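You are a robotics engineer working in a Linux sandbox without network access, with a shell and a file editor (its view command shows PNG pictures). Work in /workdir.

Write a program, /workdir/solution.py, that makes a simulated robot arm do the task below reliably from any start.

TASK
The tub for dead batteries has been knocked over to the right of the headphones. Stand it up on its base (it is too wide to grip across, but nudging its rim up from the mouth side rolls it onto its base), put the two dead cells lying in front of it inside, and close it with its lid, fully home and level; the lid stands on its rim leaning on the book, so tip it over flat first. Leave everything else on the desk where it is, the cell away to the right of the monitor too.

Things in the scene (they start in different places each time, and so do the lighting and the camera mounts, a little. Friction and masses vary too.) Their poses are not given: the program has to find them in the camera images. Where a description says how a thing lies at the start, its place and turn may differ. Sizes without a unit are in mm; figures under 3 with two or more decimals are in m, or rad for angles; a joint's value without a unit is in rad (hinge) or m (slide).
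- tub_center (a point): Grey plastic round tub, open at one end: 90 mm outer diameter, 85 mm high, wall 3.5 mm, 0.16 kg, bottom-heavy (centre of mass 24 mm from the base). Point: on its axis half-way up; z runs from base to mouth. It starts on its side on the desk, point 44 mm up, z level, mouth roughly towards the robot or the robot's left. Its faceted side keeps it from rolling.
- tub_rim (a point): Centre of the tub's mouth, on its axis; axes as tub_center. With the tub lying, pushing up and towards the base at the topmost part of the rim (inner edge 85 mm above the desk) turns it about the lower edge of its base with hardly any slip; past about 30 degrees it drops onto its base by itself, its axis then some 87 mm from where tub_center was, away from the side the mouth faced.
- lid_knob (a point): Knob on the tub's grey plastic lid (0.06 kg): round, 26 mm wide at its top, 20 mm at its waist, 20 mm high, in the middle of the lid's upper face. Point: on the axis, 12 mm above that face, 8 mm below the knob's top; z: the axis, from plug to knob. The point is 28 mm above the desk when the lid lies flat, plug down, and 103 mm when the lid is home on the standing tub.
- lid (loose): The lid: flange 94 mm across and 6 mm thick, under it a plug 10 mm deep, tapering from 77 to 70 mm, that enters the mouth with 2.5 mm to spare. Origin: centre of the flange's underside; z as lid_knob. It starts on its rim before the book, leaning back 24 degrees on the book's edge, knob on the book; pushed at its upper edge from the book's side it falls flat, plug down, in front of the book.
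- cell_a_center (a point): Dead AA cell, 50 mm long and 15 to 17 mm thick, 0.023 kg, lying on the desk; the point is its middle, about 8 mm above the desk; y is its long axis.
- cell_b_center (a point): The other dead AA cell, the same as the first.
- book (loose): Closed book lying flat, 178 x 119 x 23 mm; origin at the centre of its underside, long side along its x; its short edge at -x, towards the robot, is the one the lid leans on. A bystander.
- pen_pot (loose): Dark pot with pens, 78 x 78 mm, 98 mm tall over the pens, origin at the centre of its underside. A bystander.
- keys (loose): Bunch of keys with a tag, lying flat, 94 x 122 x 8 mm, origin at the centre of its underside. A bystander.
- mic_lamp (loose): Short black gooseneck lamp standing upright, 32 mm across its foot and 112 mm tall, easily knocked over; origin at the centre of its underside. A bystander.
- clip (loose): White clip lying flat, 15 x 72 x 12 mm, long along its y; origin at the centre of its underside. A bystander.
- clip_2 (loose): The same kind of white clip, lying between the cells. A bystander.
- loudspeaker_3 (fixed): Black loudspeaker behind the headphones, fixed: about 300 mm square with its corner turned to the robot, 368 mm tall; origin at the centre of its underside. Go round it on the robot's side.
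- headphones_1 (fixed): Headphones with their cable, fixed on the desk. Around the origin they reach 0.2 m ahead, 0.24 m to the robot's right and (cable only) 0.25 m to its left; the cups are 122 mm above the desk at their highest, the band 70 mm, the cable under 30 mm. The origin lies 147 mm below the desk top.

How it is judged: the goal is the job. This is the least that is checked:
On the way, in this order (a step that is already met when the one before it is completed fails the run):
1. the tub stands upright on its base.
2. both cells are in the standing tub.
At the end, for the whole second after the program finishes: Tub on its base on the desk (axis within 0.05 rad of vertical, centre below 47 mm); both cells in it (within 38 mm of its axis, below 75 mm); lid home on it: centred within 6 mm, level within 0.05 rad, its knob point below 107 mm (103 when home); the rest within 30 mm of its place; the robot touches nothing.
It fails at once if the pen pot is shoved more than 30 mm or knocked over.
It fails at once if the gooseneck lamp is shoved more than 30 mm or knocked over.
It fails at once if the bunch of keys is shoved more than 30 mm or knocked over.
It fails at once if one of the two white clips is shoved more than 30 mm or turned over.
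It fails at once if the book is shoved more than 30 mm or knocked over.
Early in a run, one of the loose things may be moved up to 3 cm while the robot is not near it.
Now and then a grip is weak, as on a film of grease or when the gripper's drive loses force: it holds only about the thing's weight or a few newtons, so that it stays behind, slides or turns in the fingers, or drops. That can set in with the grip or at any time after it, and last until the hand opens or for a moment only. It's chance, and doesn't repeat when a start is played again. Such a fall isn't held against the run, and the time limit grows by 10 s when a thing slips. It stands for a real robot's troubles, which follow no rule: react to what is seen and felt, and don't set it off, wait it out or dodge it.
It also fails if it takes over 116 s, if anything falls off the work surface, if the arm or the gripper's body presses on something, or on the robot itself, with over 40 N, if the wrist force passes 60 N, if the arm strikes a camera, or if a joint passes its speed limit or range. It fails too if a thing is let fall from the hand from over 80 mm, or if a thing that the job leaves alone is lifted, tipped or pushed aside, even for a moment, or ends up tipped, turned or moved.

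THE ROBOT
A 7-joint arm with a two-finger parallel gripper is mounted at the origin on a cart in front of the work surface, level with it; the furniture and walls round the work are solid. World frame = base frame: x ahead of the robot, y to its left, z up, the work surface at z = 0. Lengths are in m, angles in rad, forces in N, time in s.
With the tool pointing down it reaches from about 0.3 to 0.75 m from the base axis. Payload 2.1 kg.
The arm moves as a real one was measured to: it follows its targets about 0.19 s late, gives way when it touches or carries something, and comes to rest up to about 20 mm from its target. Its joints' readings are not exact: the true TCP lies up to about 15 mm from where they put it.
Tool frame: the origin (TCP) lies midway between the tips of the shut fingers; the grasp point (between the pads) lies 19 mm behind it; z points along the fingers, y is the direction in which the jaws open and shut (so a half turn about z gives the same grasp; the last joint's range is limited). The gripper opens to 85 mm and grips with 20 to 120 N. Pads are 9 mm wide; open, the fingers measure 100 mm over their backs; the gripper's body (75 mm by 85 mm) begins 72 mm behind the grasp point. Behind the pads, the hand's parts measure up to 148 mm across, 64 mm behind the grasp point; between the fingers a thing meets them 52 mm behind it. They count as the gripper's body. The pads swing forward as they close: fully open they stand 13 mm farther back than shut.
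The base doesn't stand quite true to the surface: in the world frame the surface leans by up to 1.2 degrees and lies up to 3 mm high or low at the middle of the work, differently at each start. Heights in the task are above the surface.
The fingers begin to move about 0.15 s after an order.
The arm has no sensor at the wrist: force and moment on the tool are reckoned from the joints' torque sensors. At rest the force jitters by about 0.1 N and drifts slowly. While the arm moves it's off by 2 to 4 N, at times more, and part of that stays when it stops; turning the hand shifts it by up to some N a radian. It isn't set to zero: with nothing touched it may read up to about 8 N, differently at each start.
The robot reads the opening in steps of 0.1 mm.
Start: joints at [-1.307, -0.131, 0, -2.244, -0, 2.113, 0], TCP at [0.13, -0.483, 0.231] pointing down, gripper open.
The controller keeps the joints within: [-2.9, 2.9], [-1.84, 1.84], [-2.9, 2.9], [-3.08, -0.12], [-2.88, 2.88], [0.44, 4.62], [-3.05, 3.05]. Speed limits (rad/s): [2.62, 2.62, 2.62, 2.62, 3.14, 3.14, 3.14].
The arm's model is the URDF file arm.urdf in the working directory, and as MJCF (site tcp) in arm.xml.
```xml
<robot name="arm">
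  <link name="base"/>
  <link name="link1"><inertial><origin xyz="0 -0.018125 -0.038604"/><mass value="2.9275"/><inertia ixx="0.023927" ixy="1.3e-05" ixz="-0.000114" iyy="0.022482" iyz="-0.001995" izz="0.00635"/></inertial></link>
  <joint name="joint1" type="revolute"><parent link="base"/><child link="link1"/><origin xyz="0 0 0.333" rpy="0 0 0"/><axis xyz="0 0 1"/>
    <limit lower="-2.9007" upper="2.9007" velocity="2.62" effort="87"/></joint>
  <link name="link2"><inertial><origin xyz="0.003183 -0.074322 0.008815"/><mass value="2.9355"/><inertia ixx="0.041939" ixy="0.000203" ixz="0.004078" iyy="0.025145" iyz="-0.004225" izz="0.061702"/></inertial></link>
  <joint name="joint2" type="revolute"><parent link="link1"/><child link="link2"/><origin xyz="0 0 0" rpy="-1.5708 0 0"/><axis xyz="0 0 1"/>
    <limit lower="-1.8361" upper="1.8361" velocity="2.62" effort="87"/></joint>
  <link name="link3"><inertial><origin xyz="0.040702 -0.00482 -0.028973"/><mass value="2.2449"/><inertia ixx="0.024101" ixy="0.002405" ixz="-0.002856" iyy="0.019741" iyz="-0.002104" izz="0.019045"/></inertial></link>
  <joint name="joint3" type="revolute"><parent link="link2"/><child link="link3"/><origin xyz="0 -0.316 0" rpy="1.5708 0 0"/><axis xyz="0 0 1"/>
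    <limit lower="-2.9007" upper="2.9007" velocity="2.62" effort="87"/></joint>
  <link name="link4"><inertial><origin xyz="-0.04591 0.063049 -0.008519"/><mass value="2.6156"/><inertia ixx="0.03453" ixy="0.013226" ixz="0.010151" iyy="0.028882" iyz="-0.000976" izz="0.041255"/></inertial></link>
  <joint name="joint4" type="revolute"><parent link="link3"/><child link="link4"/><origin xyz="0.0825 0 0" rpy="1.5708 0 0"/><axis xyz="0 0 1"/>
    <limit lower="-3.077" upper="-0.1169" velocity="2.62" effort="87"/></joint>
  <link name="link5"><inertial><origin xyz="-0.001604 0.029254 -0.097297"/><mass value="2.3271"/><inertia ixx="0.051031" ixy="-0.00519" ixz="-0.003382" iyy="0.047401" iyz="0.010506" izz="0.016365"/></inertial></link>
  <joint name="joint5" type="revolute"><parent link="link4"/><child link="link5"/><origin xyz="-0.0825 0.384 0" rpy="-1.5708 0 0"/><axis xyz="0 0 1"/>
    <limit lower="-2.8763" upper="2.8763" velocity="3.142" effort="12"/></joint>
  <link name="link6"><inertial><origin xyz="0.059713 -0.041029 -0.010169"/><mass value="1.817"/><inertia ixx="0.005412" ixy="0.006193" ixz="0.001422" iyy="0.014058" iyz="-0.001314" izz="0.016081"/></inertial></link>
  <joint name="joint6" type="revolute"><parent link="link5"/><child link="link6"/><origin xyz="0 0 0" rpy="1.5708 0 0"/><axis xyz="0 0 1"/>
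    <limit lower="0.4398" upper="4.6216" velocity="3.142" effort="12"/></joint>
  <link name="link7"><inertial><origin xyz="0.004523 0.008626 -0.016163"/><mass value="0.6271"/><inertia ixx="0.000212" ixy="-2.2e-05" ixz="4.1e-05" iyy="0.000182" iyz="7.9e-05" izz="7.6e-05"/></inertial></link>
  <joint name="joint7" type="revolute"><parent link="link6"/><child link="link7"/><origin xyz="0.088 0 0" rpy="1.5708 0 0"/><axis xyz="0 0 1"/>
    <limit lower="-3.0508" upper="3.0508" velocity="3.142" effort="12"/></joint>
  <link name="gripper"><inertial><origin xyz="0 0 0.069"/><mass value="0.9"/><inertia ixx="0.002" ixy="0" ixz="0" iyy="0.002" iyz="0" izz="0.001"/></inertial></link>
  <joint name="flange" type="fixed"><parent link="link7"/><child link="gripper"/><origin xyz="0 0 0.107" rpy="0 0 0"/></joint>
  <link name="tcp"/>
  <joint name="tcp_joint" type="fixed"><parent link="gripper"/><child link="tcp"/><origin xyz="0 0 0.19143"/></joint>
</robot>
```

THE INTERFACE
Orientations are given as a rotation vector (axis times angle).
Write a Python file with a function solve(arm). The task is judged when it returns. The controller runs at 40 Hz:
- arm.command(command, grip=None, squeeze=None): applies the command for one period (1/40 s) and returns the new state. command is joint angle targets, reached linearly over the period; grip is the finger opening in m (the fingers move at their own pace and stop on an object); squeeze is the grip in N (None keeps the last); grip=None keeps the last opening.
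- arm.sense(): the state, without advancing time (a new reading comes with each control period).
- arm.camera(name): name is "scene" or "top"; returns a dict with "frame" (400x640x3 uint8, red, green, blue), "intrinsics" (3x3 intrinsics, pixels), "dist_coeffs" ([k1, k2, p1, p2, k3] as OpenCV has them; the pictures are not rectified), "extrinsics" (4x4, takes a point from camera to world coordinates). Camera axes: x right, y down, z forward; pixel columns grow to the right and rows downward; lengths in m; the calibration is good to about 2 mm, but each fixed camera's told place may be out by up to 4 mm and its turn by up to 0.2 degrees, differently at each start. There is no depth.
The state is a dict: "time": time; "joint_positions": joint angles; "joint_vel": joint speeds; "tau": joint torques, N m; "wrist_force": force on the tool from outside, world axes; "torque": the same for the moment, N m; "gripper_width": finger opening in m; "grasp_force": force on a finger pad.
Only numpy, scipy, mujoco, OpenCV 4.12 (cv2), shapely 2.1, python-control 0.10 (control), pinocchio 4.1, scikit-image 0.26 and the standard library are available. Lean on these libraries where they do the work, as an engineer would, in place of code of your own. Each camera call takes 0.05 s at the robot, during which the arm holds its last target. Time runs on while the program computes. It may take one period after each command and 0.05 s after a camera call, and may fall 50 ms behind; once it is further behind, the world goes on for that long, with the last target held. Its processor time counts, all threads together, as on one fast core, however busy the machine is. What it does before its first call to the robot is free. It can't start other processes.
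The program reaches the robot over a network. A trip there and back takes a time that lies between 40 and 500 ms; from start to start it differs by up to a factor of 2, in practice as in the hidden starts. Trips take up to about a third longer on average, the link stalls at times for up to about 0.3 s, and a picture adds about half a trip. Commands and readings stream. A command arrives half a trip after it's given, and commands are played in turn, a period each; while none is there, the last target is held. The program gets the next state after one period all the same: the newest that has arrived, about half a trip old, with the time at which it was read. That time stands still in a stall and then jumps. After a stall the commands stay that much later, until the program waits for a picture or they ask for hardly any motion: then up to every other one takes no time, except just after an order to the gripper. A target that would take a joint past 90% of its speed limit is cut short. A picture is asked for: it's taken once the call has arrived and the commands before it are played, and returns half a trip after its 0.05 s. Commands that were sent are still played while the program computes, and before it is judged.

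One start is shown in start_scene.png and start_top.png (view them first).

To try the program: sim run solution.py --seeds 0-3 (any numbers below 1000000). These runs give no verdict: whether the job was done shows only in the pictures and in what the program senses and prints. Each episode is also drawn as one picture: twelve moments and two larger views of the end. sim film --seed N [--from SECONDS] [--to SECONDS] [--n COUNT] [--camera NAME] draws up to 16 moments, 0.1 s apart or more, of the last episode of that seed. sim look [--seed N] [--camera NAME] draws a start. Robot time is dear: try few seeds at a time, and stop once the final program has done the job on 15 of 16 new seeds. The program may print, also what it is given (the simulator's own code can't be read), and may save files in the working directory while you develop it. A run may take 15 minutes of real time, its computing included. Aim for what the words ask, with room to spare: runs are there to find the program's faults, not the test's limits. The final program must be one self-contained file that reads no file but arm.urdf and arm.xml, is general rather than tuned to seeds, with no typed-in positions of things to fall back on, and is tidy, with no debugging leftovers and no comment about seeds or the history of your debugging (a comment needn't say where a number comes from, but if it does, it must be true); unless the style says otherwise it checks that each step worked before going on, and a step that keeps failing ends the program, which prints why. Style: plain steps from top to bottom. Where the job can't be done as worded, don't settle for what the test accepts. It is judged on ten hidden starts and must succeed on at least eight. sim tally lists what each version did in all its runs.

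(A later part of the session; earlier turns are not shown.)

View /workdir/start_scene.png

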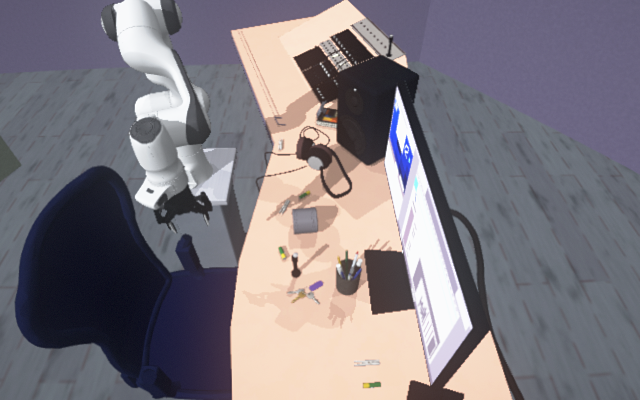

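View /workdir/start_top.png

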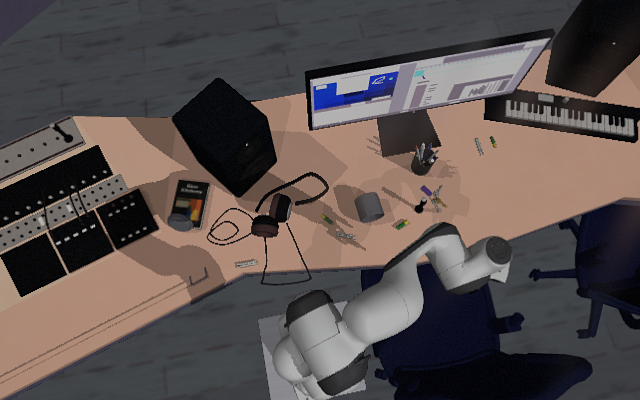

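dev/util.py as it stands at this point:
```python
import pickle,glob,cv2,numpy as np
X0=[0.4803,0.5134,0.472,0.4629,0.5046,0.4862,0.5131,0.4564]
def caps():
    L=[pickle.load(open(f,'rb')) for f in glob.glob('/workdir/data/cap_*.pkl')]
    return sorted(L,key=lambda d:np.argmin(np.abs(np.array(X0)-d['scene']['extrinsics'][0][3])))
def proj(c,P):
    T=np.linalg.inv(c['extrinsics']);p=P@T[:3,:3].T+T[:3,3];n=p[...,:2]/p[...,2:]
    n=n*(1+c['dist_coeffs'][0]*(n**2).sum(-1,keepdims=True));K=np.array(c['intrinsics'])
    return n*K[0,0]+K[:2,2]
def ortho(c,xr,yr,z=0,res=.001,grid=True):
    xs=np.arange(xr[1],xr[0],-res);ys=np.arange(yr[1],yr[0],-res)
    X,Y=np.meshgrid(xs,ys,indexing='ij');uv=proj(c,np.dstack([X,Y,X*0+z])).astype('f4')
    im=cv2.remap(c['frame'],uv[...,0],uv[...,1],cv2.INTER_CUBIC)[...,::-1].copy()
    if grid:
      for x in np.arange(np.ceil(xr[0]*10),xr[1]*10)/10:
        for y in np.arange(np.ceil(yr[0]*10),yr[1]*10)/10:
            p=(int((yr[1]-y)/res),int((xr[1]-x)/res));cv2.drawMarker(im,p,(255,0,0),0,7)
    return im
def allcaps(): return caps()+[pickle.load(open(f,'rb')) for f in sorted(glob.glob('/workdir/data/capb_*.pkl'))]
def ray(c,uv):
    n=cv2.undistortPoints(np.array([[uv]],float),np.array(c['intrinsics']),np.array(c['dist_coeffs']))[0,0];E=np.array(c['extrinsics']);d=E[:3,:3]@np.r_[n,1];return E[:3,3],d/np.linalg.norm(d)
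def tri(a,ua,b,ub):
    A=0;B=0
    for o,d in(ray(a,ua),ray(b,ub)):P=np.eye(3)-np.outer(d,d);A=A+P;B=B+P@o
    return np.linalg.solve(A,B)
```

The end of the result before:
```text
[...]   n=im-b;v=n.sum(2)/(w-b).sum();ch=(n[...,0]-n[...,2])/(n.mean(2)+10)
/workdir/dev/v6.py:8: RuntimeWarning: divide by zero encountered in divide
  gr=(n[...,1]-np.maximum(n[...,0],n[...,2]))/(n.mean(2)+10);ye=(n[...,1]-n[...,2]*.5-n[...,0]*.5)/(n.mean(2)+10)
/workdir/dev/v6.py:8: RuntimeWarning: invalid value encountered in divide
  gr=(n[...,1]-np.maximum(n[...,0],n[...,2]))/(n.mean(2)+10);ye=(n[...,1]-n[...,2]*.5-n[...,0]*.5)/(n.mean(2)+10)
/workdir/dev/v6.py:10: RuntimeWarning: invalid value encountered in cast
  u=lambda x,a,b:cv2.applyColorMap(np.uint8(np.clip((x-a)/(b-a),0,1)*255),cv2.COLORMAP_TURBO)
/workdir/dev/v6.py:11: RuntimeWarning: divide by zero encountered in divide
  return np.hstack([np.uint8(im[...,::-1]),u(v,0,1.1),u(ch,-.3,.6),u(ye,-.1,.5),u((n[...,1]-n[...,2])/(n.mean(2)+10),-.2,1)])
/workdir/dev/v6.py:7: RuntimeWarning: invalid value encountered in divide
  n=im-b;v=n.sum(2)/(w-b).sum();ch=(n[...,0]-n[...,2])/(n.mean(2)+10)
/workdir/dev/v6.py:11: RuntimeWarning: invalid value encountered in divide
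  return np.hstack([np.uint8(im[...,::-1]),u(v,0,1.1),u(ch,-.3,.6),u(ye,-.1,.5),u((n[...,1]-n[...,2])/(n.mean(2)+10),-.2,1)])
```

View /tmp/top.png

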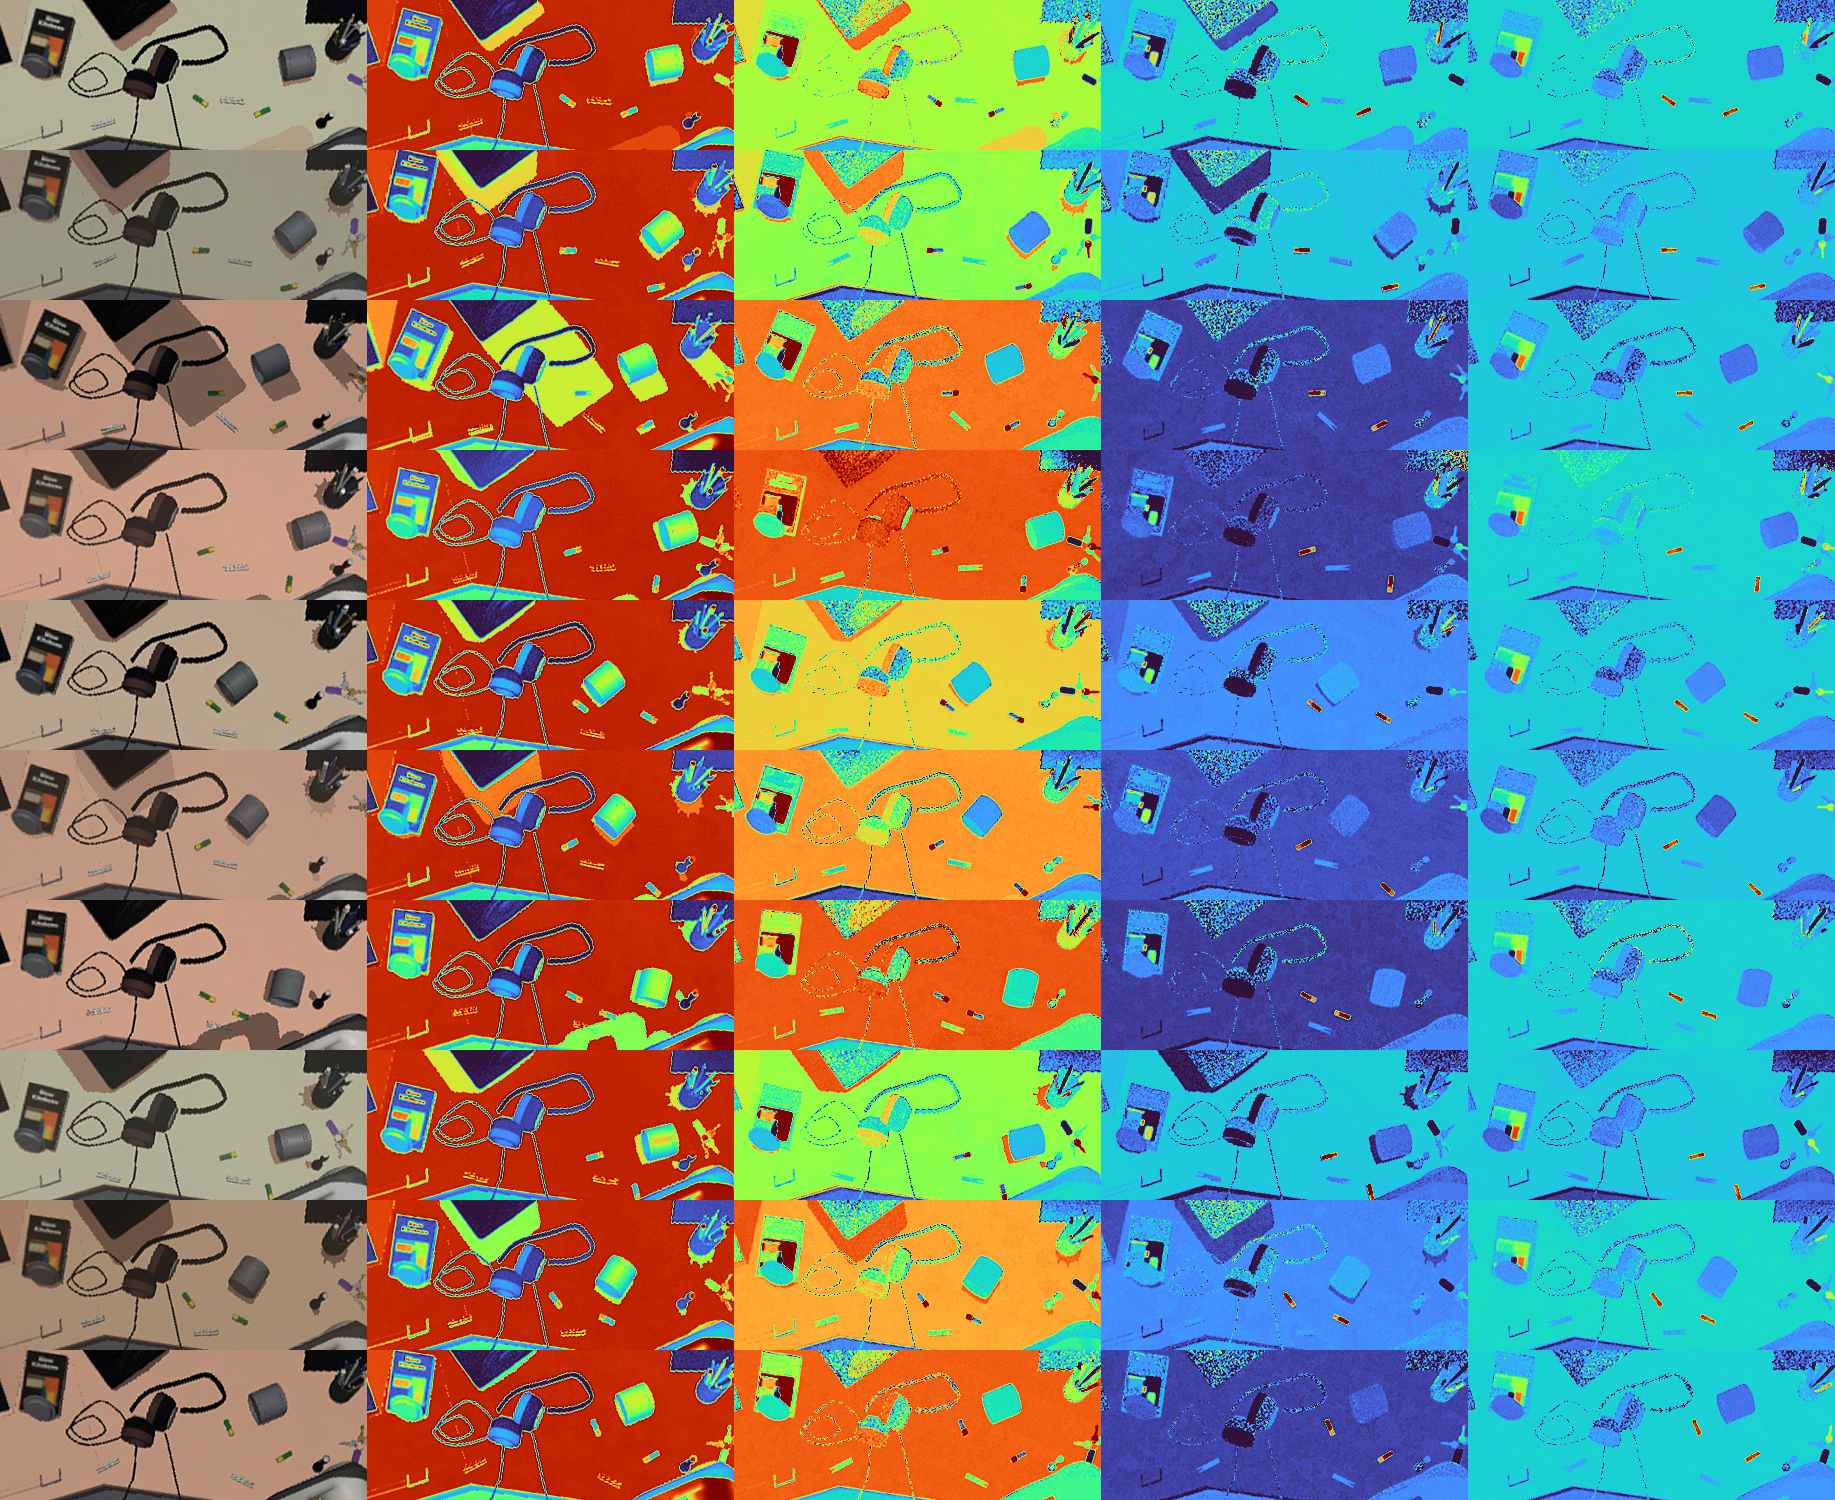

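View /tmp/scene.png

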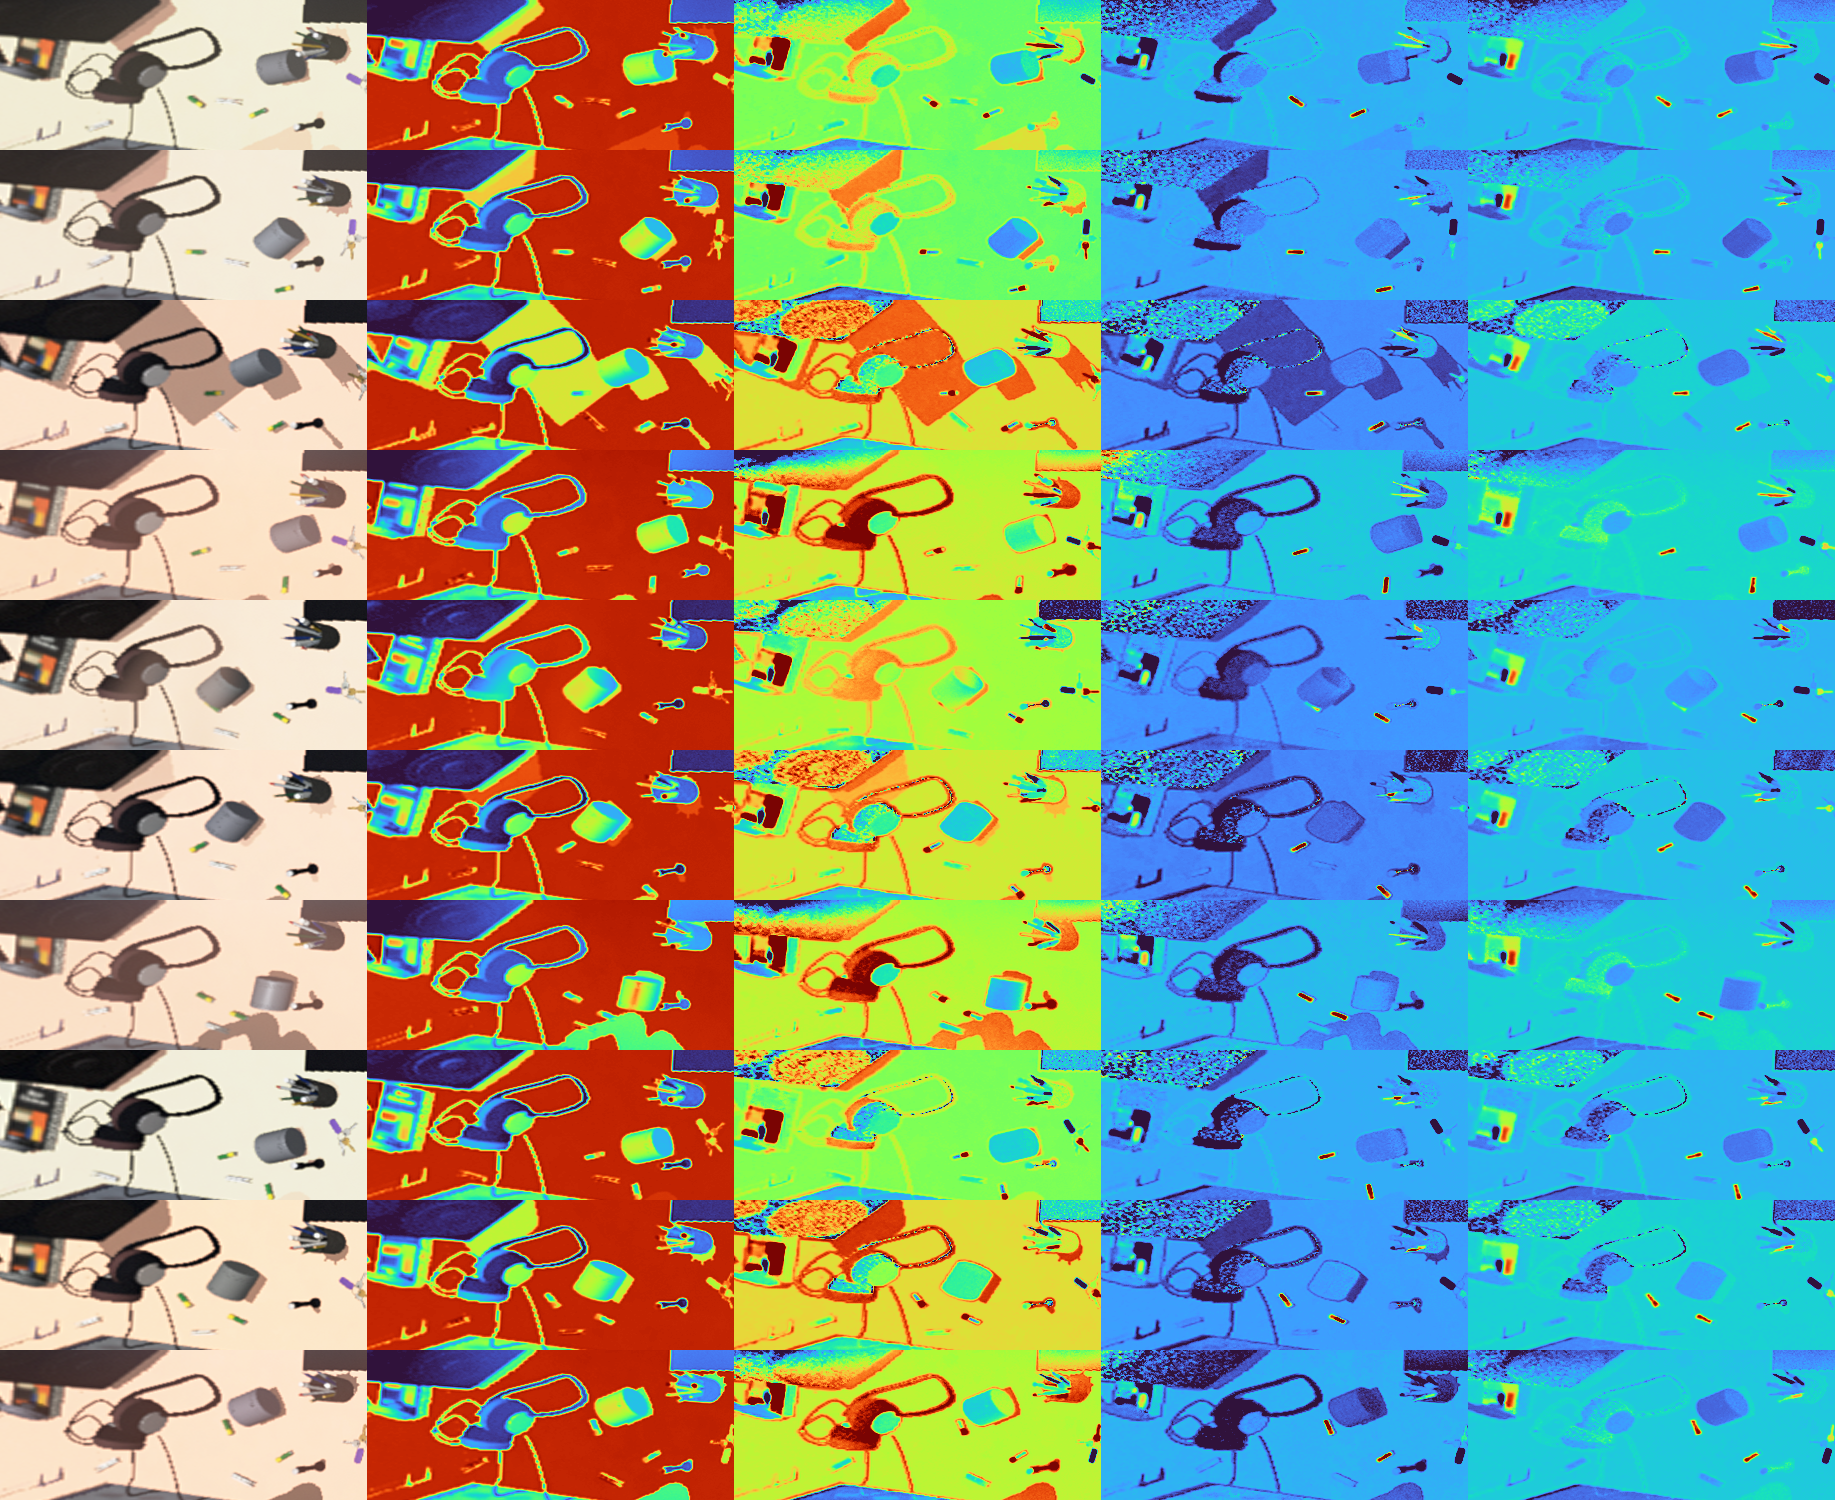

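```bash
cd /workdir; cat > solution.py <<'E'
"""Stand the battery tub up, put the two dead cells in it and close it with its lid.

Lengths are in m and heights are above the desk. A hand pose is
[x, y, z, yaw, tilt about x, tilt about y] and a thing's pose is [x, y, z, yaw].
The job itself is solve(), at the end.
"""
import os
from collections import deque

import cv2
import mujoco
import numpy as np
from scipy.ndimage import gaussian_filter1d, map_coordinates
from scipy.optimize import least_squares
from scipy.spatial import cKDTree
from scipy.spatial.transform import Rotation

cv2.setNumThreads(1)

DT = 1 / 40
TRAVEL_Z = 0.17                     # clears the headphones, the lamp and the pen pot
LOOKOUT = (0.30, 0.09, TRAVEL_Z)    # from here the arm hides nothing from the cameras
REACH = 0.78

TUB_R, TUB_H = 0.045, 0.085
LID_R, FLANGE, PLUG, KNOB_H, KNOB_D = 0.047, 0.006, 0.010, 0.020, 0.026
LID_LEAN = np.radians(24)
CELL_R = 0.008


class Failed(Exception):
    """A step that cannot be done; the text says why."""


def unit(angle):
    return np.array([np.cos(angle), np.sin(angle), 0.0])


def up(height):
    return np.array([0.0, 0.0, height])


def wrap(angle, middle, period=2 * np.pi):
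    """The equivalent of angle that lies nearest to middle."""
    return (angle - middle + period / 2) % period - period / 2 + middle


def turn(rotvec):
    return cv2.Rodrigues(np.asarray(rotvec, float))[0]


def hand_pose(point, yaw, tilt=(0.0, 0.0)):
    return np.r_[point, yaw, tilt[0], tilt[1]]


def hand_axes(pose):
    return turn([pose[4], pose[5], 0]) @ turn(up(pose[3])) @ np.diag([1.0, -1.0, -1.0])


def pad_setback(opening):
    """How far the fingertips stand behind the TCP at this opening."""
    return 0.013 * (opening / 0.085) ** 2.6


# ---------------------------------------------------------------- calibration

class Calibration:
    """Kalman estimate of the errors in the joint readings, desk plane and camera mounts."""

    JOINTS, DESK = slice(0, 7), slice(7, 10)
    CAMERAS = {"scene": slice(10, 16), "top": slice(16, 22)}
    MIDDLE = np.array([0.5, 0.0, 0.0])

    def __init__(self):
        here = os.path.dirname(os.path.abspath(__file__))
        self.model = mujoco.MjModel.from_xml_path(os.path.join(here, "arm.xml"))
        self.data = mujoco.MjData(self.model)
        mount = [0.0025] * 3 + [0.002] * 3
        self.x = np.zeros(22)
        self.cov = np.diag(np.square([0.006] * 7 + [0.01, 0.01, 0.002] + mount + mount))

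    def to_desk(self, point, axes):
        roll, pitch, height = self.x[self.DESK]
        lean = turn([roll, pitch, 0])
        return lean @ (point - self.MIDDLE) + self.MIDDLE + up(height), lean @ axes

    def tcp(self, q):
        self.data.qpos[:] = q + self.x[self.JOINTS]
        mujoco.mj_kinematics(self.model, self.data)
        return self.to_desk(self.data.site_xpos[0], self.data.site_xmat[0].reshape(3, 3))

    def jacobian(self):
        """At the joint angles last given to tcp()."""
        jac = np.zeros((6, 7))
        mujoco.mj_comPos(self.model, self.data)
        mujoco.mj_jacSite(self.model, self.data, jac[:3], jac[3:], 0)
        return jac

    def camera(self, name, extrinsics):
        error = self.x[self.CAMERAS[name]]
        return self.to_desk(extrinsics[:3, 3] + error[:3], turn(error[3:]) @ extrinsics[:3, :3])

    def observe(self, residual, sigma):
        """Take in that residual() should be zero. False if that is too far from belief."""
        x, r = self.x, np.atleast_1d(residual())
        slope = np.zeros((len(r), len(x)))
        for i, step in enumerate(np.eye(len(x)) * 1e-5):
            self.x = x + step
            slope[:, i] = (residual() - r) / 1e-5
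        self.x = x
        weight = np.linalg.inv(slope @ self.cov @ slope.T + sigma ** 2 * np.eye(len(r)))
        if r @ weight @ r > 4.5 ** 2:
            return False
        gain = self.cov @ slope.T @ weight
        self.x = x - gain @ r
        self.cov = self.cov - gain @ slope @ self.cov
        return True


# ---------------------------------------------------------------- motion

class Robot:
    """Straight hand moves, with the arm's joint friction and sag made up for."""

    JOINT_STIFFNESS = np.diag([40.0, 30, 50, 25, 35, 25, 10])
    HAND_STIFFNESS = np.diag([300.0] * 3 + [14.0] * 3)
    FRICTION = np.array([0.65, 0.8, 0.8, 0.65, 0.9, 0.85, 0.28])
    LAG = 18                        # periods from giving a target to reading it back

    def __init__(self, arm):
        self.cal = Calibration()
        self.arm = arm
        self.state = arm.sense()
        self.q = np.array(self.state["joint_positions"])
        point, axes = self.cal.tcp(self.q)
        self.pose = hand_pose(point, np.arctan2(axes[1, 0], axes[0, 0]))
        self.past = deque([self.q] * self.LAG, self.LAG)
        self.slip = np.zeros(7)     # share of each joint's friction that is pushed against
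        self.trim = np.zeros(7)     # integral of the tracking error
        self.opening, self.squeeze = 0.085, 40

    @property
    def point(self):
        return self.cal.tcp(self.state["joint_positions"])[0]

    @property
    def width(self):
        return self.state["gripper_width"]

    @property
    def force(self):
        return np.array(self.state["wrist_force"])

    def joints_for(self, pose, q):
        axes = hand_axes(pose)
        for _ in range(20):
            point, now = self.cal.tcp(q)
            error = np.r_[pose[:3] - point, Rotation.from_matrix(axes @ now.T).as_rotvec(), -q[2]]
            if np.abs(error).max() < 5e-5:
                return q
            jac = np.vstack([self.cal.jacobian(), np.eye(7)[2]])
            q = q + np.linalg.solve(jac.T @ jac + 1e-5 * np.eye(7), jac.T @ error)
        raise Failed(f"the hand cannot reach {np.round(pose[:3], 3)}")

    def step(self, pose, correct=True):
        """One control period towards pose; correct=False while in contact."""
        q = self.joints_for(pose, self.q)
        if correct:
            error = self.past[0] - self.state["joint_positions"]
            calm = 1 / (1 + (np.abs(np.ptp(self.past, axis=0)).max() / 0.025) ** 2)
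            self.trim = np.clip(self.trim + calm * 1.0 * DT * error, -0.04, 0.04)
            self.slip += calm * np.clip(error / 0.0015, -3, 3) * DT
        self.slip = np.clip(self.slip + np.clip((q - self.q) / 0.001, -0.5, 0.5), -1, 1)
        jac = self.cal.jacobian()
        stiffness = self.JOINT_STIFFNESS + jac.T @ self.HAND_STIFFNESS @ jac
        torque = 0.9 * self.FRICTION * self.slip + 2.5 * jac[2]
        target = q + self.trim + np.linalg.solve(stiffness, torque)
        self.q, self.pose = q, np.array(pose)
        self.past.append(q)
        self.state = self.arm.command(target, grip=self.opening, squeeze=self.squeeze)

    def wait(self, seconds, correct=True):
        for _ in range(round(seconds / DT)):
            self.step(self.pose, correct)

    def settle(self, within=0.002, patience=2.0):
        """Wait until the hand rests where it was sent."""
        for n in range(round(patience / DT)):
            self.step(self.pose)
            resting = np.abs(self.state["joint_vel"]).max() < 0.03
            if n > 8 and resting and np.linalg.norm(self.point - self.pose[:3]) < within:
                return

    def follow(self, path, seconds, stop=lambda: False):
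        """Run smoothly through path(0..1). False if stop() cut it short."""
        for t in np.linspace(0, 1, round(seconds / DT) + 1)[1:]:
            self.step(path(t - np.sin(2 * np.pi * t) / (2 * np.pi) * 0.8))
            if stop():
                return False
        return True

    def move(self, goal, speed=0.45, stop=lambda: False):
        start = self.pose
        swing = np.arctan2(goal[1], goal[0]) - np.arctan2(start[1], start[0])
        twist = swing - (goal[3] - start[3])
        seconds = 0.3 + max(np.linalg.norm(goal[:3] - start[:3]) / speed, abs(swing) / 1.0,
                            abs(twist) / 1.5, np.linalg.norm(goal[4:] - start[4:]) / 0.5)
        return self.follow(lambda s: start + s * (goal - start), seconds, stop)

    def rise(self, speed=0.25, stop=lambda: False):
        if self.pose[2] > TRAVEL_Z - 0.005:
            return True
        return self.move(np.r_[self.pose[:2], TRAVEL_Z, self.pose[3:]], speed, stop)

    def go_over(self, pose, stop=lambda: False):
        return (self.rise(stop=stop)
                and self.move(np.r_[pose[:2], TRAVEL_Z, pose[3:]], stop=stop))

    def lower(self, pose, speed=0.15):
        """Go down to pose from above it. False, and backed off, if something is in the way."""
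        free = self.force[2]
        if self.move(pose, speed, stop=lambda: self.force[2] - free > 12):
            return True
        self.move(np.r_[self.point + up(0.005), self.pose[3:]])
        return False

    def feel_down(self, lowest, push=4.0):
        """Sink until the hand is held up. Returns the joint readings there, or None."""
        forces = []
        while self.pose[2] > lowest - 0.025:
            self.step(self.pose - np.r_[up(0.03 * DT), 0, 0, 0], correct=False)
            forces.append(self.force[2])
            if len(forces) > 12 and min(forces[-3:]) > np.median(forces[:self.LAG]) + push:
                sinking = self.cal.jacobian()[2] @ self.state["joint_vel"]
                if sinking > -0.008:
                    return np.array(self.state["joint_positions"])
        return None

    def ease_off(self, height):
        """From pressing down, go to this height."""
        start = self.pose
        goal = np.r_[start[:2], height, start[3:]]
        for s in np.linspace(0, 1, 9)[1:]:
            self.step(start + s * (goal - start), correct=False)
        self.wait(self.LAG * DT, correct=False)

    def grip(self, opening):
        """Move the fingers and wait until they stop."""
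        self.opening = opening
        widths = []
        while len(widths) < 80:
            self.step(self.pose, correct=False)
            widths.append((self.state["time"], self.width))
            earlier = [w for t, w in widths if t < self.state["time"] - 0.1]
            if self.state["time"] > widths[0][0] + 0.55 and abs(earlier[-1] - self.width) < 0.0005:
                return

    def picture(self, name):
        picture = Picture(name, self.arm.camera(name), self.cal)
        self.state = self.arm.sense()
        return picture

    def look(self):
        """Get out of the way and take a picture with each camera."""
        self.go_over(hand_pose(LOOKOUT, np.clip(self.pose[3], -2.0, 0.5)))
        self.wait(0.15)
        return self.picture("top"), self.picture("scene")


# ---------------------------------------------------------------- pictures

def disc(radius):
    return cv2.getStructuringElement(cv2.MORPH_ELLIPSE, (2 * radius + 1,) * 2)


def desk_grid(step):
    """Points on the part of the desk plane that the arm can work on."""
    x, y = np.meshgrid(np.arange(0.22, 0.73, step), np.arange(-0.62, 0.58, step), indexing="ij")
    return np.dstack([x, y, np.zeros_like(x)])


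def sample(image, pixels):
    return map_coordinates(image, [pixels[..., 1], pixels[..., 0]], np.float32, 1, "nearest")


class Picture:
    """A camera picture, sorted into desk, grey and cell-coloured pixels.

    Green minus blue, over brightness, is about the same on the lit and the shaded desk;
    it is lower on grey and white things and higher on the green and yellow cells.
    """

    def __init__(self, name, shot, cal):
        self.name, self.cal = name, cal
        self.intrinsics = np.array(shot["intrinsics"], float)
        self.distortion = np.array(shot["dist_coeffs"], float)
        self.extrinsics = np.array(shot["extrinsics"], float)
        frame = shot["frame"].astype(np.float32)
        columns, rows = self.project(desk_grid(0.015).reshape(-1, 3)).astype(int).T
        colours = frame[rows.clip(0, len(frame) - 1), columns.clip(0, frame.shape[1] - 1)]
        colours = colours[np.argsort(colours.sum(1))]
        black = np.median(colours[:len(colours) // 25], axis=0)
        desk = np.median(colours[len(colours) // 2:], axis=0) - black
        red, green, blue = (frame[..., i] - black[i] for i in range(3))
        self.light = (red + green + blue) / desk.sum()
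        self.tint = (green - blue) / desk.mean() - self.light * (desk[1] - desk[2]) / desk.mean()
        self.greenness = (green - red) / desk.mean()
        self.hue = cv2.GaussianBlur(self.tint, (0, 0), 0.7) / (self.light.clip(0) + 0.05)
        self.desk = (self.hue > -0.06) & (self.hue < 0.12) & (self.light > 0.36)
        self.grey = (self.hue < -0.06) & (self.light > 0.2) & (self.light < 0.95)
        self.cell = (self.hue > 0.2) & (self.light > 0.15)

    def project(self, points):
        origin, axes = self.cal.camera(self.name, self.extrinsics)
        local = (points - origin) @ axes
        flat = local[..., :2] / local[..., 2:]
        r2 = np.sum(flat ** 2, axis=-1, keepdims=True)
        flat = flat * (1 + r2 * (self.distortion[0] + r2 * self.distortion[1]))
        return flat * np.diag(self.intrinsics)[:2] + self.intrinsics[:2, 2]

    def locate(self, pixels, height):
        """The points at this height that are seen at these pixels."""
        origin, axes = self.cal.camera(self.name, self.extrinsics)
        flat = cv2.undistortPoints(np.reshape(pixels, (-1, 1, 2)).astype(float),
                                   self.intrinsics, self.distortion)[:, 0]
        rays = np.c_[flat, np.ones(len(flat))] @ axes.T
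        points = origin + rays * (height - origin[2]) / rays[:, 2:]
        return points.reshape(np.shape(pixels)[:-1] + (3,))

    def things(self):
        """Mask of what stands on the desk: holes in it that are too small to be floor or arm."""
        other = np.uint8(~self.desk)
        wide = cv2.distanceTransform(other, cv2.DIST_L2, 5) > 21
        return ~self.desk & (cv2.distanceTransform(np.uint8(~wide), cv2.DIST_L2, 5) > 25)


# ---------------------------------------------------------------- finding the things

def round_body(rings, pitch=0.0):
    """Points on (radius, place along the axis) rings, the axis tipped from z towards x."""
    a = np.linspace(0, 2 * np.pi, 40, endpoint=False)
    points = np.vstack([np.c_[r * np.cos(a), r * np.sin(a), np.full(40, z)] for r, z in rings])
    return points @ turn([0, pitch, 0]).T


TUB_RINGS = [(TUB_R, -TUB_H / 2), (TUB_R, TUB_H / 2)]
LID_RINGS = [(0.035, -PLUG), (LID_R, 0.0), (LID_R, FLANGE)]
TUB_STANDING = round_body(TUB_RINGS)
TUB_LYING = round_body(TUB_RINGS, np.pi / 2)                # yaw points out of the mouth
LID_FLAT = round_body(LID_RINGS)
LID_LEANING = round_body(LID_RINGS, np.pi / 2 + LID_LEAN)   # yaw points to the book
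LID_LEANING_Z = LID_R * np.cos(LID_LEAN) + FLANGE * np.sin(LID_LEAN)


def image_of(picture, body, pose):
    return picture.project(body @ turn(up(pose[3])).T + pose[:3])


def slide(picture, mask, body, pose, reach):
    """Slide the body's silhouette up to reach pixels to where the mask fits it best."""
    pixels = image_of(picture, body, pose)
    corner = np.floor(pixels.min(0)).astype(int) - 4
    columns, rows = np.ceil(pixels.max(0)).astype(int) + 5 - corner
    inside = np.zeros((rows, columns), np.float32)
    cv2.fillConvexPoly(inside, cv2.convexHull(np.int32((pixels - corner) * 16)), 1, shift=4)
    template = (2 * inside - cv2.dilate(inside, disc(3))) / inside.sum()
    middle = corner + (np.array([columns, rows]) - 1) / 2
    window = cv2.getRectSubPix(np.float32(mask), (columns + 2 * reach, rows + 2 * reach),
                               tuple(middle))
    _, score, _, best = cv2.minMaxLoc(cv2.matchTemplate(window, template, cv2.TM_CCORR))
    centre = picture.project(pose[:3]) + np.array(best) - reach
    return score, np.r_[picture.locate(centre, pose[2]), pose[3]]


def find_edges(picture, body, pose):
    """Where grey meets desk near the body's outline.

    Returns the body points on that outline, the outline's normals and the edge pixels.
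    """
    pixels = image_of(picture, body, pose)
    hull = cv2.convexHull(np.float32(pixels), returnPoints=False)[:, 0]
    hull = np.r_[hull, hull[0]]
    along = np.r_[0, np.cumsum(np.linalg.norm(np.diff(pixels[hull], axis=0), axis=1))]
    stations = np.arange(0, along[-1], 1.0)
    points = np.array([np.interp(stations, along, c) for c in body[hull].T]).T
    outline = image_of(picture, points, pose)
    tangent = np.roll(outline, -1, 0) - np.roll(outline, 1, 0)
    normal = tangent[:, ::-1] * [1, -1] / np.linalg.norm(tangent, axis=1, keepdims=True)
    offsets = np.arange(-3, 3.01, 0.25)
    profile = sample(picture.tint, outline[:, None] + offsets[:, None] * normal[:, None])
    slope = gaussian_filter1d(gaussian_filter1d(profile, 1.0, axis=0, mode="wrap"), 2.5, order=1)
    peak = np.maximum(slope - 0.7 * slope.max(1, keepdims=True), 0) + 1e-12
    edge = outline + (peak @ offsets / peak.sum(1))[:, None] * normal
    good = ((sample(picture.grey, edge - 1.8 * normal) > 0.6)
            & (sample(picture.desk, edge + 1.8 * normal) > 0.6))
    return points[good], normal[good], edge[good]


def fit_outline(picture, body, pose, turning=False):
    """Refine x, y (and yaw, if turning) on the edges. None if too few of them are seen."""
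    for _ in range(3):
        points, normal, edge = find_edges(picture, body, pose)
        if len(points) < 18:
            return None

        def moved(change, pose=pose):
            return pose + [change[0] / 300, change[1] / 300, 0, turning * change[2] / 10]

        def misfit(change):
            gap = np.sum((edge - image_of(picture, points, moved(change))) * normal, axis=1)
            return np.r_[gap - change[3], 0.3 * change[:3], change[3]]

        pose = moved(least_squares(misfit, np.zeros(4), loss="soft_l1", f_scale=0.4,
                                   ftol=1e-3, max_nfev=6).x)
    return pose


def grey_spot(top, height, allowed):
    """The middle of the most solid grey patch on the desk, among the allowed points."""
    grid = desk_grid(0.005) + up(height)
    grey = sample(top.grey & top.things(), top.project(grid))
    solid = cv2.GaussianBlur(grey, (0, 0), 5) * allowed(grid)
    return grid.reshape(-1, 3)[solid.argmax()]


def find_body(top, scene, guesses, name):
    """Which of the (body, pose) guesses fits the top picture best, and its refined pose."""
    fits = [slide(top, top.grey, body, pose, 6) for body, pose in guesses]
    best = int(np.argmax([score for score, _ in fits]))
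    body, (score, pose) = guesses[best][0], fits[best]
    turning = body is TUB_LYING or body is LID_LEANING
    pose = fit_outline(top, body, pose, turning) if score > 0.55 else None
    if pose is None:
        raise Failed(f"the {name} is not to be seen")
    if body is LID_LEANING:
        return body, pose
    # Both cameras must put it in the same place, which brings their mounts into line.
    other = fit_outline(scene, body, slide(scene, scene.grey, body, pose, 6)[1])
    if other is not None:
        height, in_top, in_scene = pose[2], top.project(pose[:3]), scene.project(other[:3])
        top.cal.observe(
            lambda: (top.locate(in_top, height) - scene.locate(in_scene, height))[:2], 0.0012)
        pose[:3] = top.locate(in_top, height)
    return body, pose


def find_tub(top, scene):
    """Whether the tub stands, and its pose."""
    x, y, _ = grey_spot(top, TUB_R, lambda p: p[..., 1] < -0.1)
    guesses = [(TUB_STANDING, np.array([x, y, TUB_H / 2, 0]))]
    guesses += [(TUB_LYING, np.array([x, y, 0.044, yaw]))
                for yaw in np.radians(np.arange(70, 211, 10))]
    body, pose = find_body(top, scene, guesses, "tub")
    return body is TUB_STANDING, pose


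def find_lid(top, scene, tub):
    """Whether the lid lies flat, and its pose."""
    x, y, _ = grey_spot(top, 0.03, lambda p: np.linalg.norm(p - tub[:3], axis=-1) > 0.085)
    guesses = [(LID_FLAT, np.array([x, y, PLUG, 0]))]
    guesses += [(LID_LEANING, np.array([x, y, LID_LEANING_Z, yaw]))
                for yaw in np.radians(np.arange(-40, 31, 10))]
    body, pose = find_body(top, scene, guesses, "lid")
    return body is LID_FLAT, pose


def find_cells(picture, tub):
    """Poses of the cells that lie within reach and outside the tub, yaw along the cell."""
    count, labels, stats, _ = cv2.connectedComponentsWithStats(np.uint8(picture.cell))
    tub_outline = cv2.convexHull(np.float32(image_of(picture, TUB_STANDING, tub)))
    cells = []
    for label in range(1, count):
        left, top, columns, rows, area = stats[label]
        if not 15 < area < 130:
            continue
        window = np.s_[max(top - 4, 0):top + rows + 4, max(left - 4, 0):left + columns + 4]
        blob = np.uint8(labels[window] == label)
        around = cv2.dilate(blob, disc(4)) > cv2.dilate(blob, disc(2))
        pixels = np.argwhere(blob)[:, ::-1] + [window[1].start, window[0].start]
        points = picture.locate(pixels, CELL_R)
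        centre = points.mean(0)
        spread, axes = np.linalg.eigh(np.cov(points[:, :2].T))
        width, length = np.sqrt(12 * spread.clip(0))
        if (0.03 < length < 0.07 and 0.007 < width < 0.03
                and np.linalg.norm(centre) < REACH
                and np.mean(picture.greenness[window][blob > 0] > 0.04) > 0.3
                and picture.desk[window][around].mean() > 0.45
                and cv2.pointPolygonTest(tub_outline, tuple(pixels.mean(0)), False) < 0):
            cells.append(np.r_[centre, np.arctan2(axes[1, 1], axes[0, 1])])
    return cells


# ---------------------------------------------------------------- keeping clear

def obstacles(top, scene, near, radius, target=None):
    """Points around near at which both cameras see something other than desk or target."""
    across = np.arange(-radius, radius, 0.005)
    grid = np.stack(np.meshgrid(near[0] + across, near[1] + across,
                                np.arange(0.006, 0.125, 0.006)), axis=-1).reshape(-1, 3)
    grid = grid[sample(top.things(), top.project(grid)) > 0.5]
    # The white clips hardly show in the scene picture, so low points rest on the top one.
    grid = grid[(sample(scene.desk, scene.project(grid)) < 0.5) | (grid[:, 2] < 0.013)]
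    if target is not None:
        grid = grid[~target(grid)]
    return cKDTree(np.vstack([grid, up(-1.0)]))


def hand_surface(opening):
    """Points on the outside of the fingers, knuckles and body, in the tool frame."""
    finger = opening / 2
    stations = np.array([(0.000, 0.0045, finger + 0.0075), (0.020, 0.008, finger + 0.013),
                         (0.042, 0.012, finger + 0.016), (0.050, 0.014, finger + 0.030),
                         (0.080, 0.018, 0.074), (0.100, 0.020, 0.074), (0.125, 0.020, 0.05)])
    points = []
    for back in np.arange(0, 0.126, 0.008):
        x, y = (np.interp(back, stations[:, 0], stations[:, i]) for i in (1, 2))
        points += [(i * x, j * y, -back) for i in (-1, 1) for j in (-1, -0.6, 0.6, 1)]
    points += [(0.04 * np.cos(a), 0.043 * np.sin(a), -0.091) for a in np.arange(0, 6.2, 0.5)]
    return np.array(points)


def clearance(tree, surface, pose, enough):
    """Distance from the hand to the obstacles, at pose and on the way down to it."""
    points = surface @ hand_axes(pose).T + pose[:3]
    points = np.vstack([points, points + up(0.02), points + up(0.05)])
    return min(tree.query(points, distance_upper_bound=enough)[0].min(), enough)


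def plan_cell_grasp(top, scene, cell, opening):
    """The grasp nearest to upright and central that has room around it."""
    along = unit(cell[3])

    def on_cell(points):
        offset = points - cell[:3]
        offset -= np.outer(np.clip(offset @ along, -0.02, 0.02), along)
        return np.linalg.norm(offset, axis=1) < 0.019

    tree, surface = obstacles(top, scene, cell, 0.12, on_cell), hand_surface(opening)
    yaw = wrap(cell[3], -1.2, np.pi)
    options = [(0.25 * abs(shift) + 0.012 * abs(twist) + 0.02 * abs(pitch) + 0.04 * abs(roll),
                shift, twist, pitch, roll)
               for shift in (0, -0.01, 0.01) for twist in (0, -0.3, 0.3)
               for pitch in (0, -0.25, 0.25) for roll in (0, -0.15, 0.15)]
    best, enough = (-1.0, 0.0, None), 0.02
    for cost, shift, twist, pitch, roll in sorted(options):
        if enough - cost <= best[0]:
            break
        tilt = roll * along + pitch * unit(cell[3] + np.pi / 2)
        pose = hand_pose(cell[:3] + shift * along - up(0.005), yaw + twist, tilt)
        room = clearance(tree, surface, pose, enough)
        if room - cost > best[0]:
            best = (room - cost, room, pose)
    if best[1] < 0.003:
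        raise Failed("there is no room for the fingers around a cell")
    return best[2]


def plan_touch(top, scene, near):
    """A pose on bare desk, close to near, in which the scene camera sees the fingers well."""
    tree, surface = obstacles(top, scene, near, 0.24), hand_surface(0.0)
    spots = desk_grid(0.015).reshape(-1, 3)
    for picture, margin in ((top, 11), (scene, 8)):
        bare = cv2.distanceTransform(np.uint8(cv2.medianBlur(np.uint8(picture.desk), 3)),
                                     cv2.DIST_L2, 5)
        spots = spots[sample(bare, picture.project(spots + up(0.01))) > margin]
    spots = spots[spots[:, 0] < 0.62]
    distance = np.linalg.norm(spots[:, :2] - near[:2], axis=1)
    for spot in spots[np.argsort(distance)[:np.sum(distance < 0.16)]]:
        pose = hand_pose(spot, -np.pi / 2)
        if clearance(tree, surface, pose, 0.03) >= 0.03:
            return pose
    raise Failed("there is no bare spot on the desk to touch")


# ---------------------------------------------------------------- the steps

FINGERTIPS = np.array([(i * x, j * y, -back) for i in (-1, 1) for j in (-1, 1)
                       for back, x, y in ((0.0, 0.004, 0.006), (0.03, 0.009, 0.013))])


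def find_fingertips(scene, point, axes):
    """The pixel of the TCP of the shut hand, which should be near point; None if unclear."""
    zoom, half = 4, 16
    expected = scene.project(point)
    steps = np.arange(-half * zoom, half * zoom + 1) / zoom
    pixels = expected + np.dstack(np.meshgrid(steps, steps))
    finger = np.maximum(np.clip(-sample(scene.hue, pixels) / 0.1, 0, 1),
                        np.clip((0.45 - sample(scene.light, pixels)) / 0.2, 0, 1))
    reach = 7 * zoom
    outline = (scene.project(FINGERTIPS @ axes.T + point) - expected + half) * zoom - reach
    template = np.zeros(np.array(finger.shape) - 2 * reach, np.float32)
    cv2.fillConvexPoly(template, cv2.convexHull(np.int32(outline * 16)), 1, shift=4)
    template = cv2.GaussianBlur(template, (0, 0), 0.7 * zoom)
    middle = (half - 7) * zoom
    part = np.s_[middle - 4 * zoom:middle + 3 * zoom, middle - 5 * zoom:middle + 5 * zoom]
    finger = finger[part[0].start:part[0].stop + 2 * reach, part[1].start:part[1].stop + 2 * reach]
    _, score, _, best = cv2.minMaxLoc(
        cv2.matchTemplate(np.float32(finger), template[part], cv2.TM_CCOEFF_NORMED))
    return expected + (np.array(best) - reach) / zoom if score > 0.7 else None


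def touch(robot, height, margin):
    """Feel for a surface expected at this height and calibrate on it. False if it is not met."""
    q = robot.feel_down(height - margin)
    tips = pad_setback(robot.width)
    return q is not None and robot.cal.observe(
        lambda: robot.cal.tcp(q)[0][2] + tips - height, 0.001)


def calibrate_hand(robot, near):
    """Touch the desk and see the fingertips there, to learn where the hand truly is."""
    robot.opening = 0.0
    for _ in range(3):
        pose = plan_touch(*robot.seen, near)
        robot.go_over(pose)
        robot.lower(pose + np.r_[up(0.028), 0, 0, 0], 0.2)
        robot.wait(0.15)
        if touch(robot, 0.0, 0.02):
            robot.ease_off(0.008)
            scene = robot.picture("scene")
            q = np.array(robot.state["joint_positions"])
            pixel = find_fingertips(scene, *robot.cal.tcp(q))
            if pixel is not None and robot.cal.observe(
                    lambda: scene.project(robot.cal.tcp(q)[0]) - pixel, 0.4):
                return
        near = near + 0.7 * (near - pose[:3])
        robot.seen = robot.look()
    raise Failed("the fingertips could not be located on the desk")
E
cd dev; cat > t1.py <<'E'
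import sys,time;sys.path.insert(0,'/workdir')
from util import allcaps
from solution import *
np.set_printoptions(precision=3,suppress=True,linewidth=200)
T=[]
def tile(pic,frame,body,pose,h=22,z=5):
    u=pic.project(pose[:3]);x,y=int(u[0])-h,int(u[1])-h
    t=cv2.resize(frame[y:y+2*h,x:x+2*h,::-1],None,fx=z,fy=z,interpolation=cv2.INTER_CUBIC)
    f=lambda p:(p-[x,y]+.5)*z
    cv2.polylines(t,[cv2.convexHull(np.int32(f(image_of(pic,body,pose))))],True,(0,0,255))
    for e in find_edges(pic,body,pose)[2]:cv2.circle(t,tuple(np.int32(f(e))),1,(0,255,0),-1)
    return t
if __name__=='__main__':
  for i,d in enumerate(allcaps()):
    cal=Calibration();t0=time.process_time()
    top,sc=Picture('top',d['top'],cal),Picture('scene',d['scene'],cal);t1=time.process_time()
    st,tub=find_tub(top,sc);t2=time.process_time();fl,lid=find_lid(top,sc,tub);t3=time.process_time();cells=find_cells(top,tub);c2=find_cells(sc,tub)
    g=[plan_cell_grasp(top,sc,c,.042) for c in cells];t4=time.process_time()
    tp=plan_touch(top,sc,tub[:3]);tl=plan_touch(top,sc,lid[:3]-.06*unit(lid[3]));t5=time.process_time()
    print(i,st,tub,fl,lid,len(cells),len(c2),tp[:2],tl[:2],np.diff([t0,t1,t2,t3,t4,t5]))
    for c,p in zip(cells,g):print('     ',c,[(k-c)[[0,1,3]] for k in c2 if np.linalg.norm((k-c)[:2])<.03],p[:2]-c[:2],round(wrap(p[3]-c[3],0,np.pi),2),p[4:])
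    T.append(np.hstack([tile(p,d[p.name]['frame'],b,q) for b,q in((TUB_LYING,tub),(LID_LEANING,lid)) for p in(top,sc)]))
  cv2.imwrite('/tmp/a.png',np.hstack([np.vstack(T[:5]),np.vstack(T[5:10])]));cv2.imwrite('/tmp/b.png',np.hstack([np.vstack(T[10:15]),np.vstack(T[15:])]))
E
python t1.py
```

View /tmp/b.png

```text
Traceback (most recent call last):
  File "/workdir/dev/t1.py", line 18, in <module>
    g=[plan_cell_grasp(top,sc,c,.042) for c in cells];t4=time.process_time()
       ~~~~~~~~~~~~~~~^^^^^^^^^^^^^^^
  File "/workdir/solution.py", line 554, in plan_cell_grasp
    raise Failed("there is no room for the fingers around a cell")
solution.Failed: there is no room for the fingers around a cell
```

```text
The path /tmp/b.png does not exist. Please provide a valid path.
```

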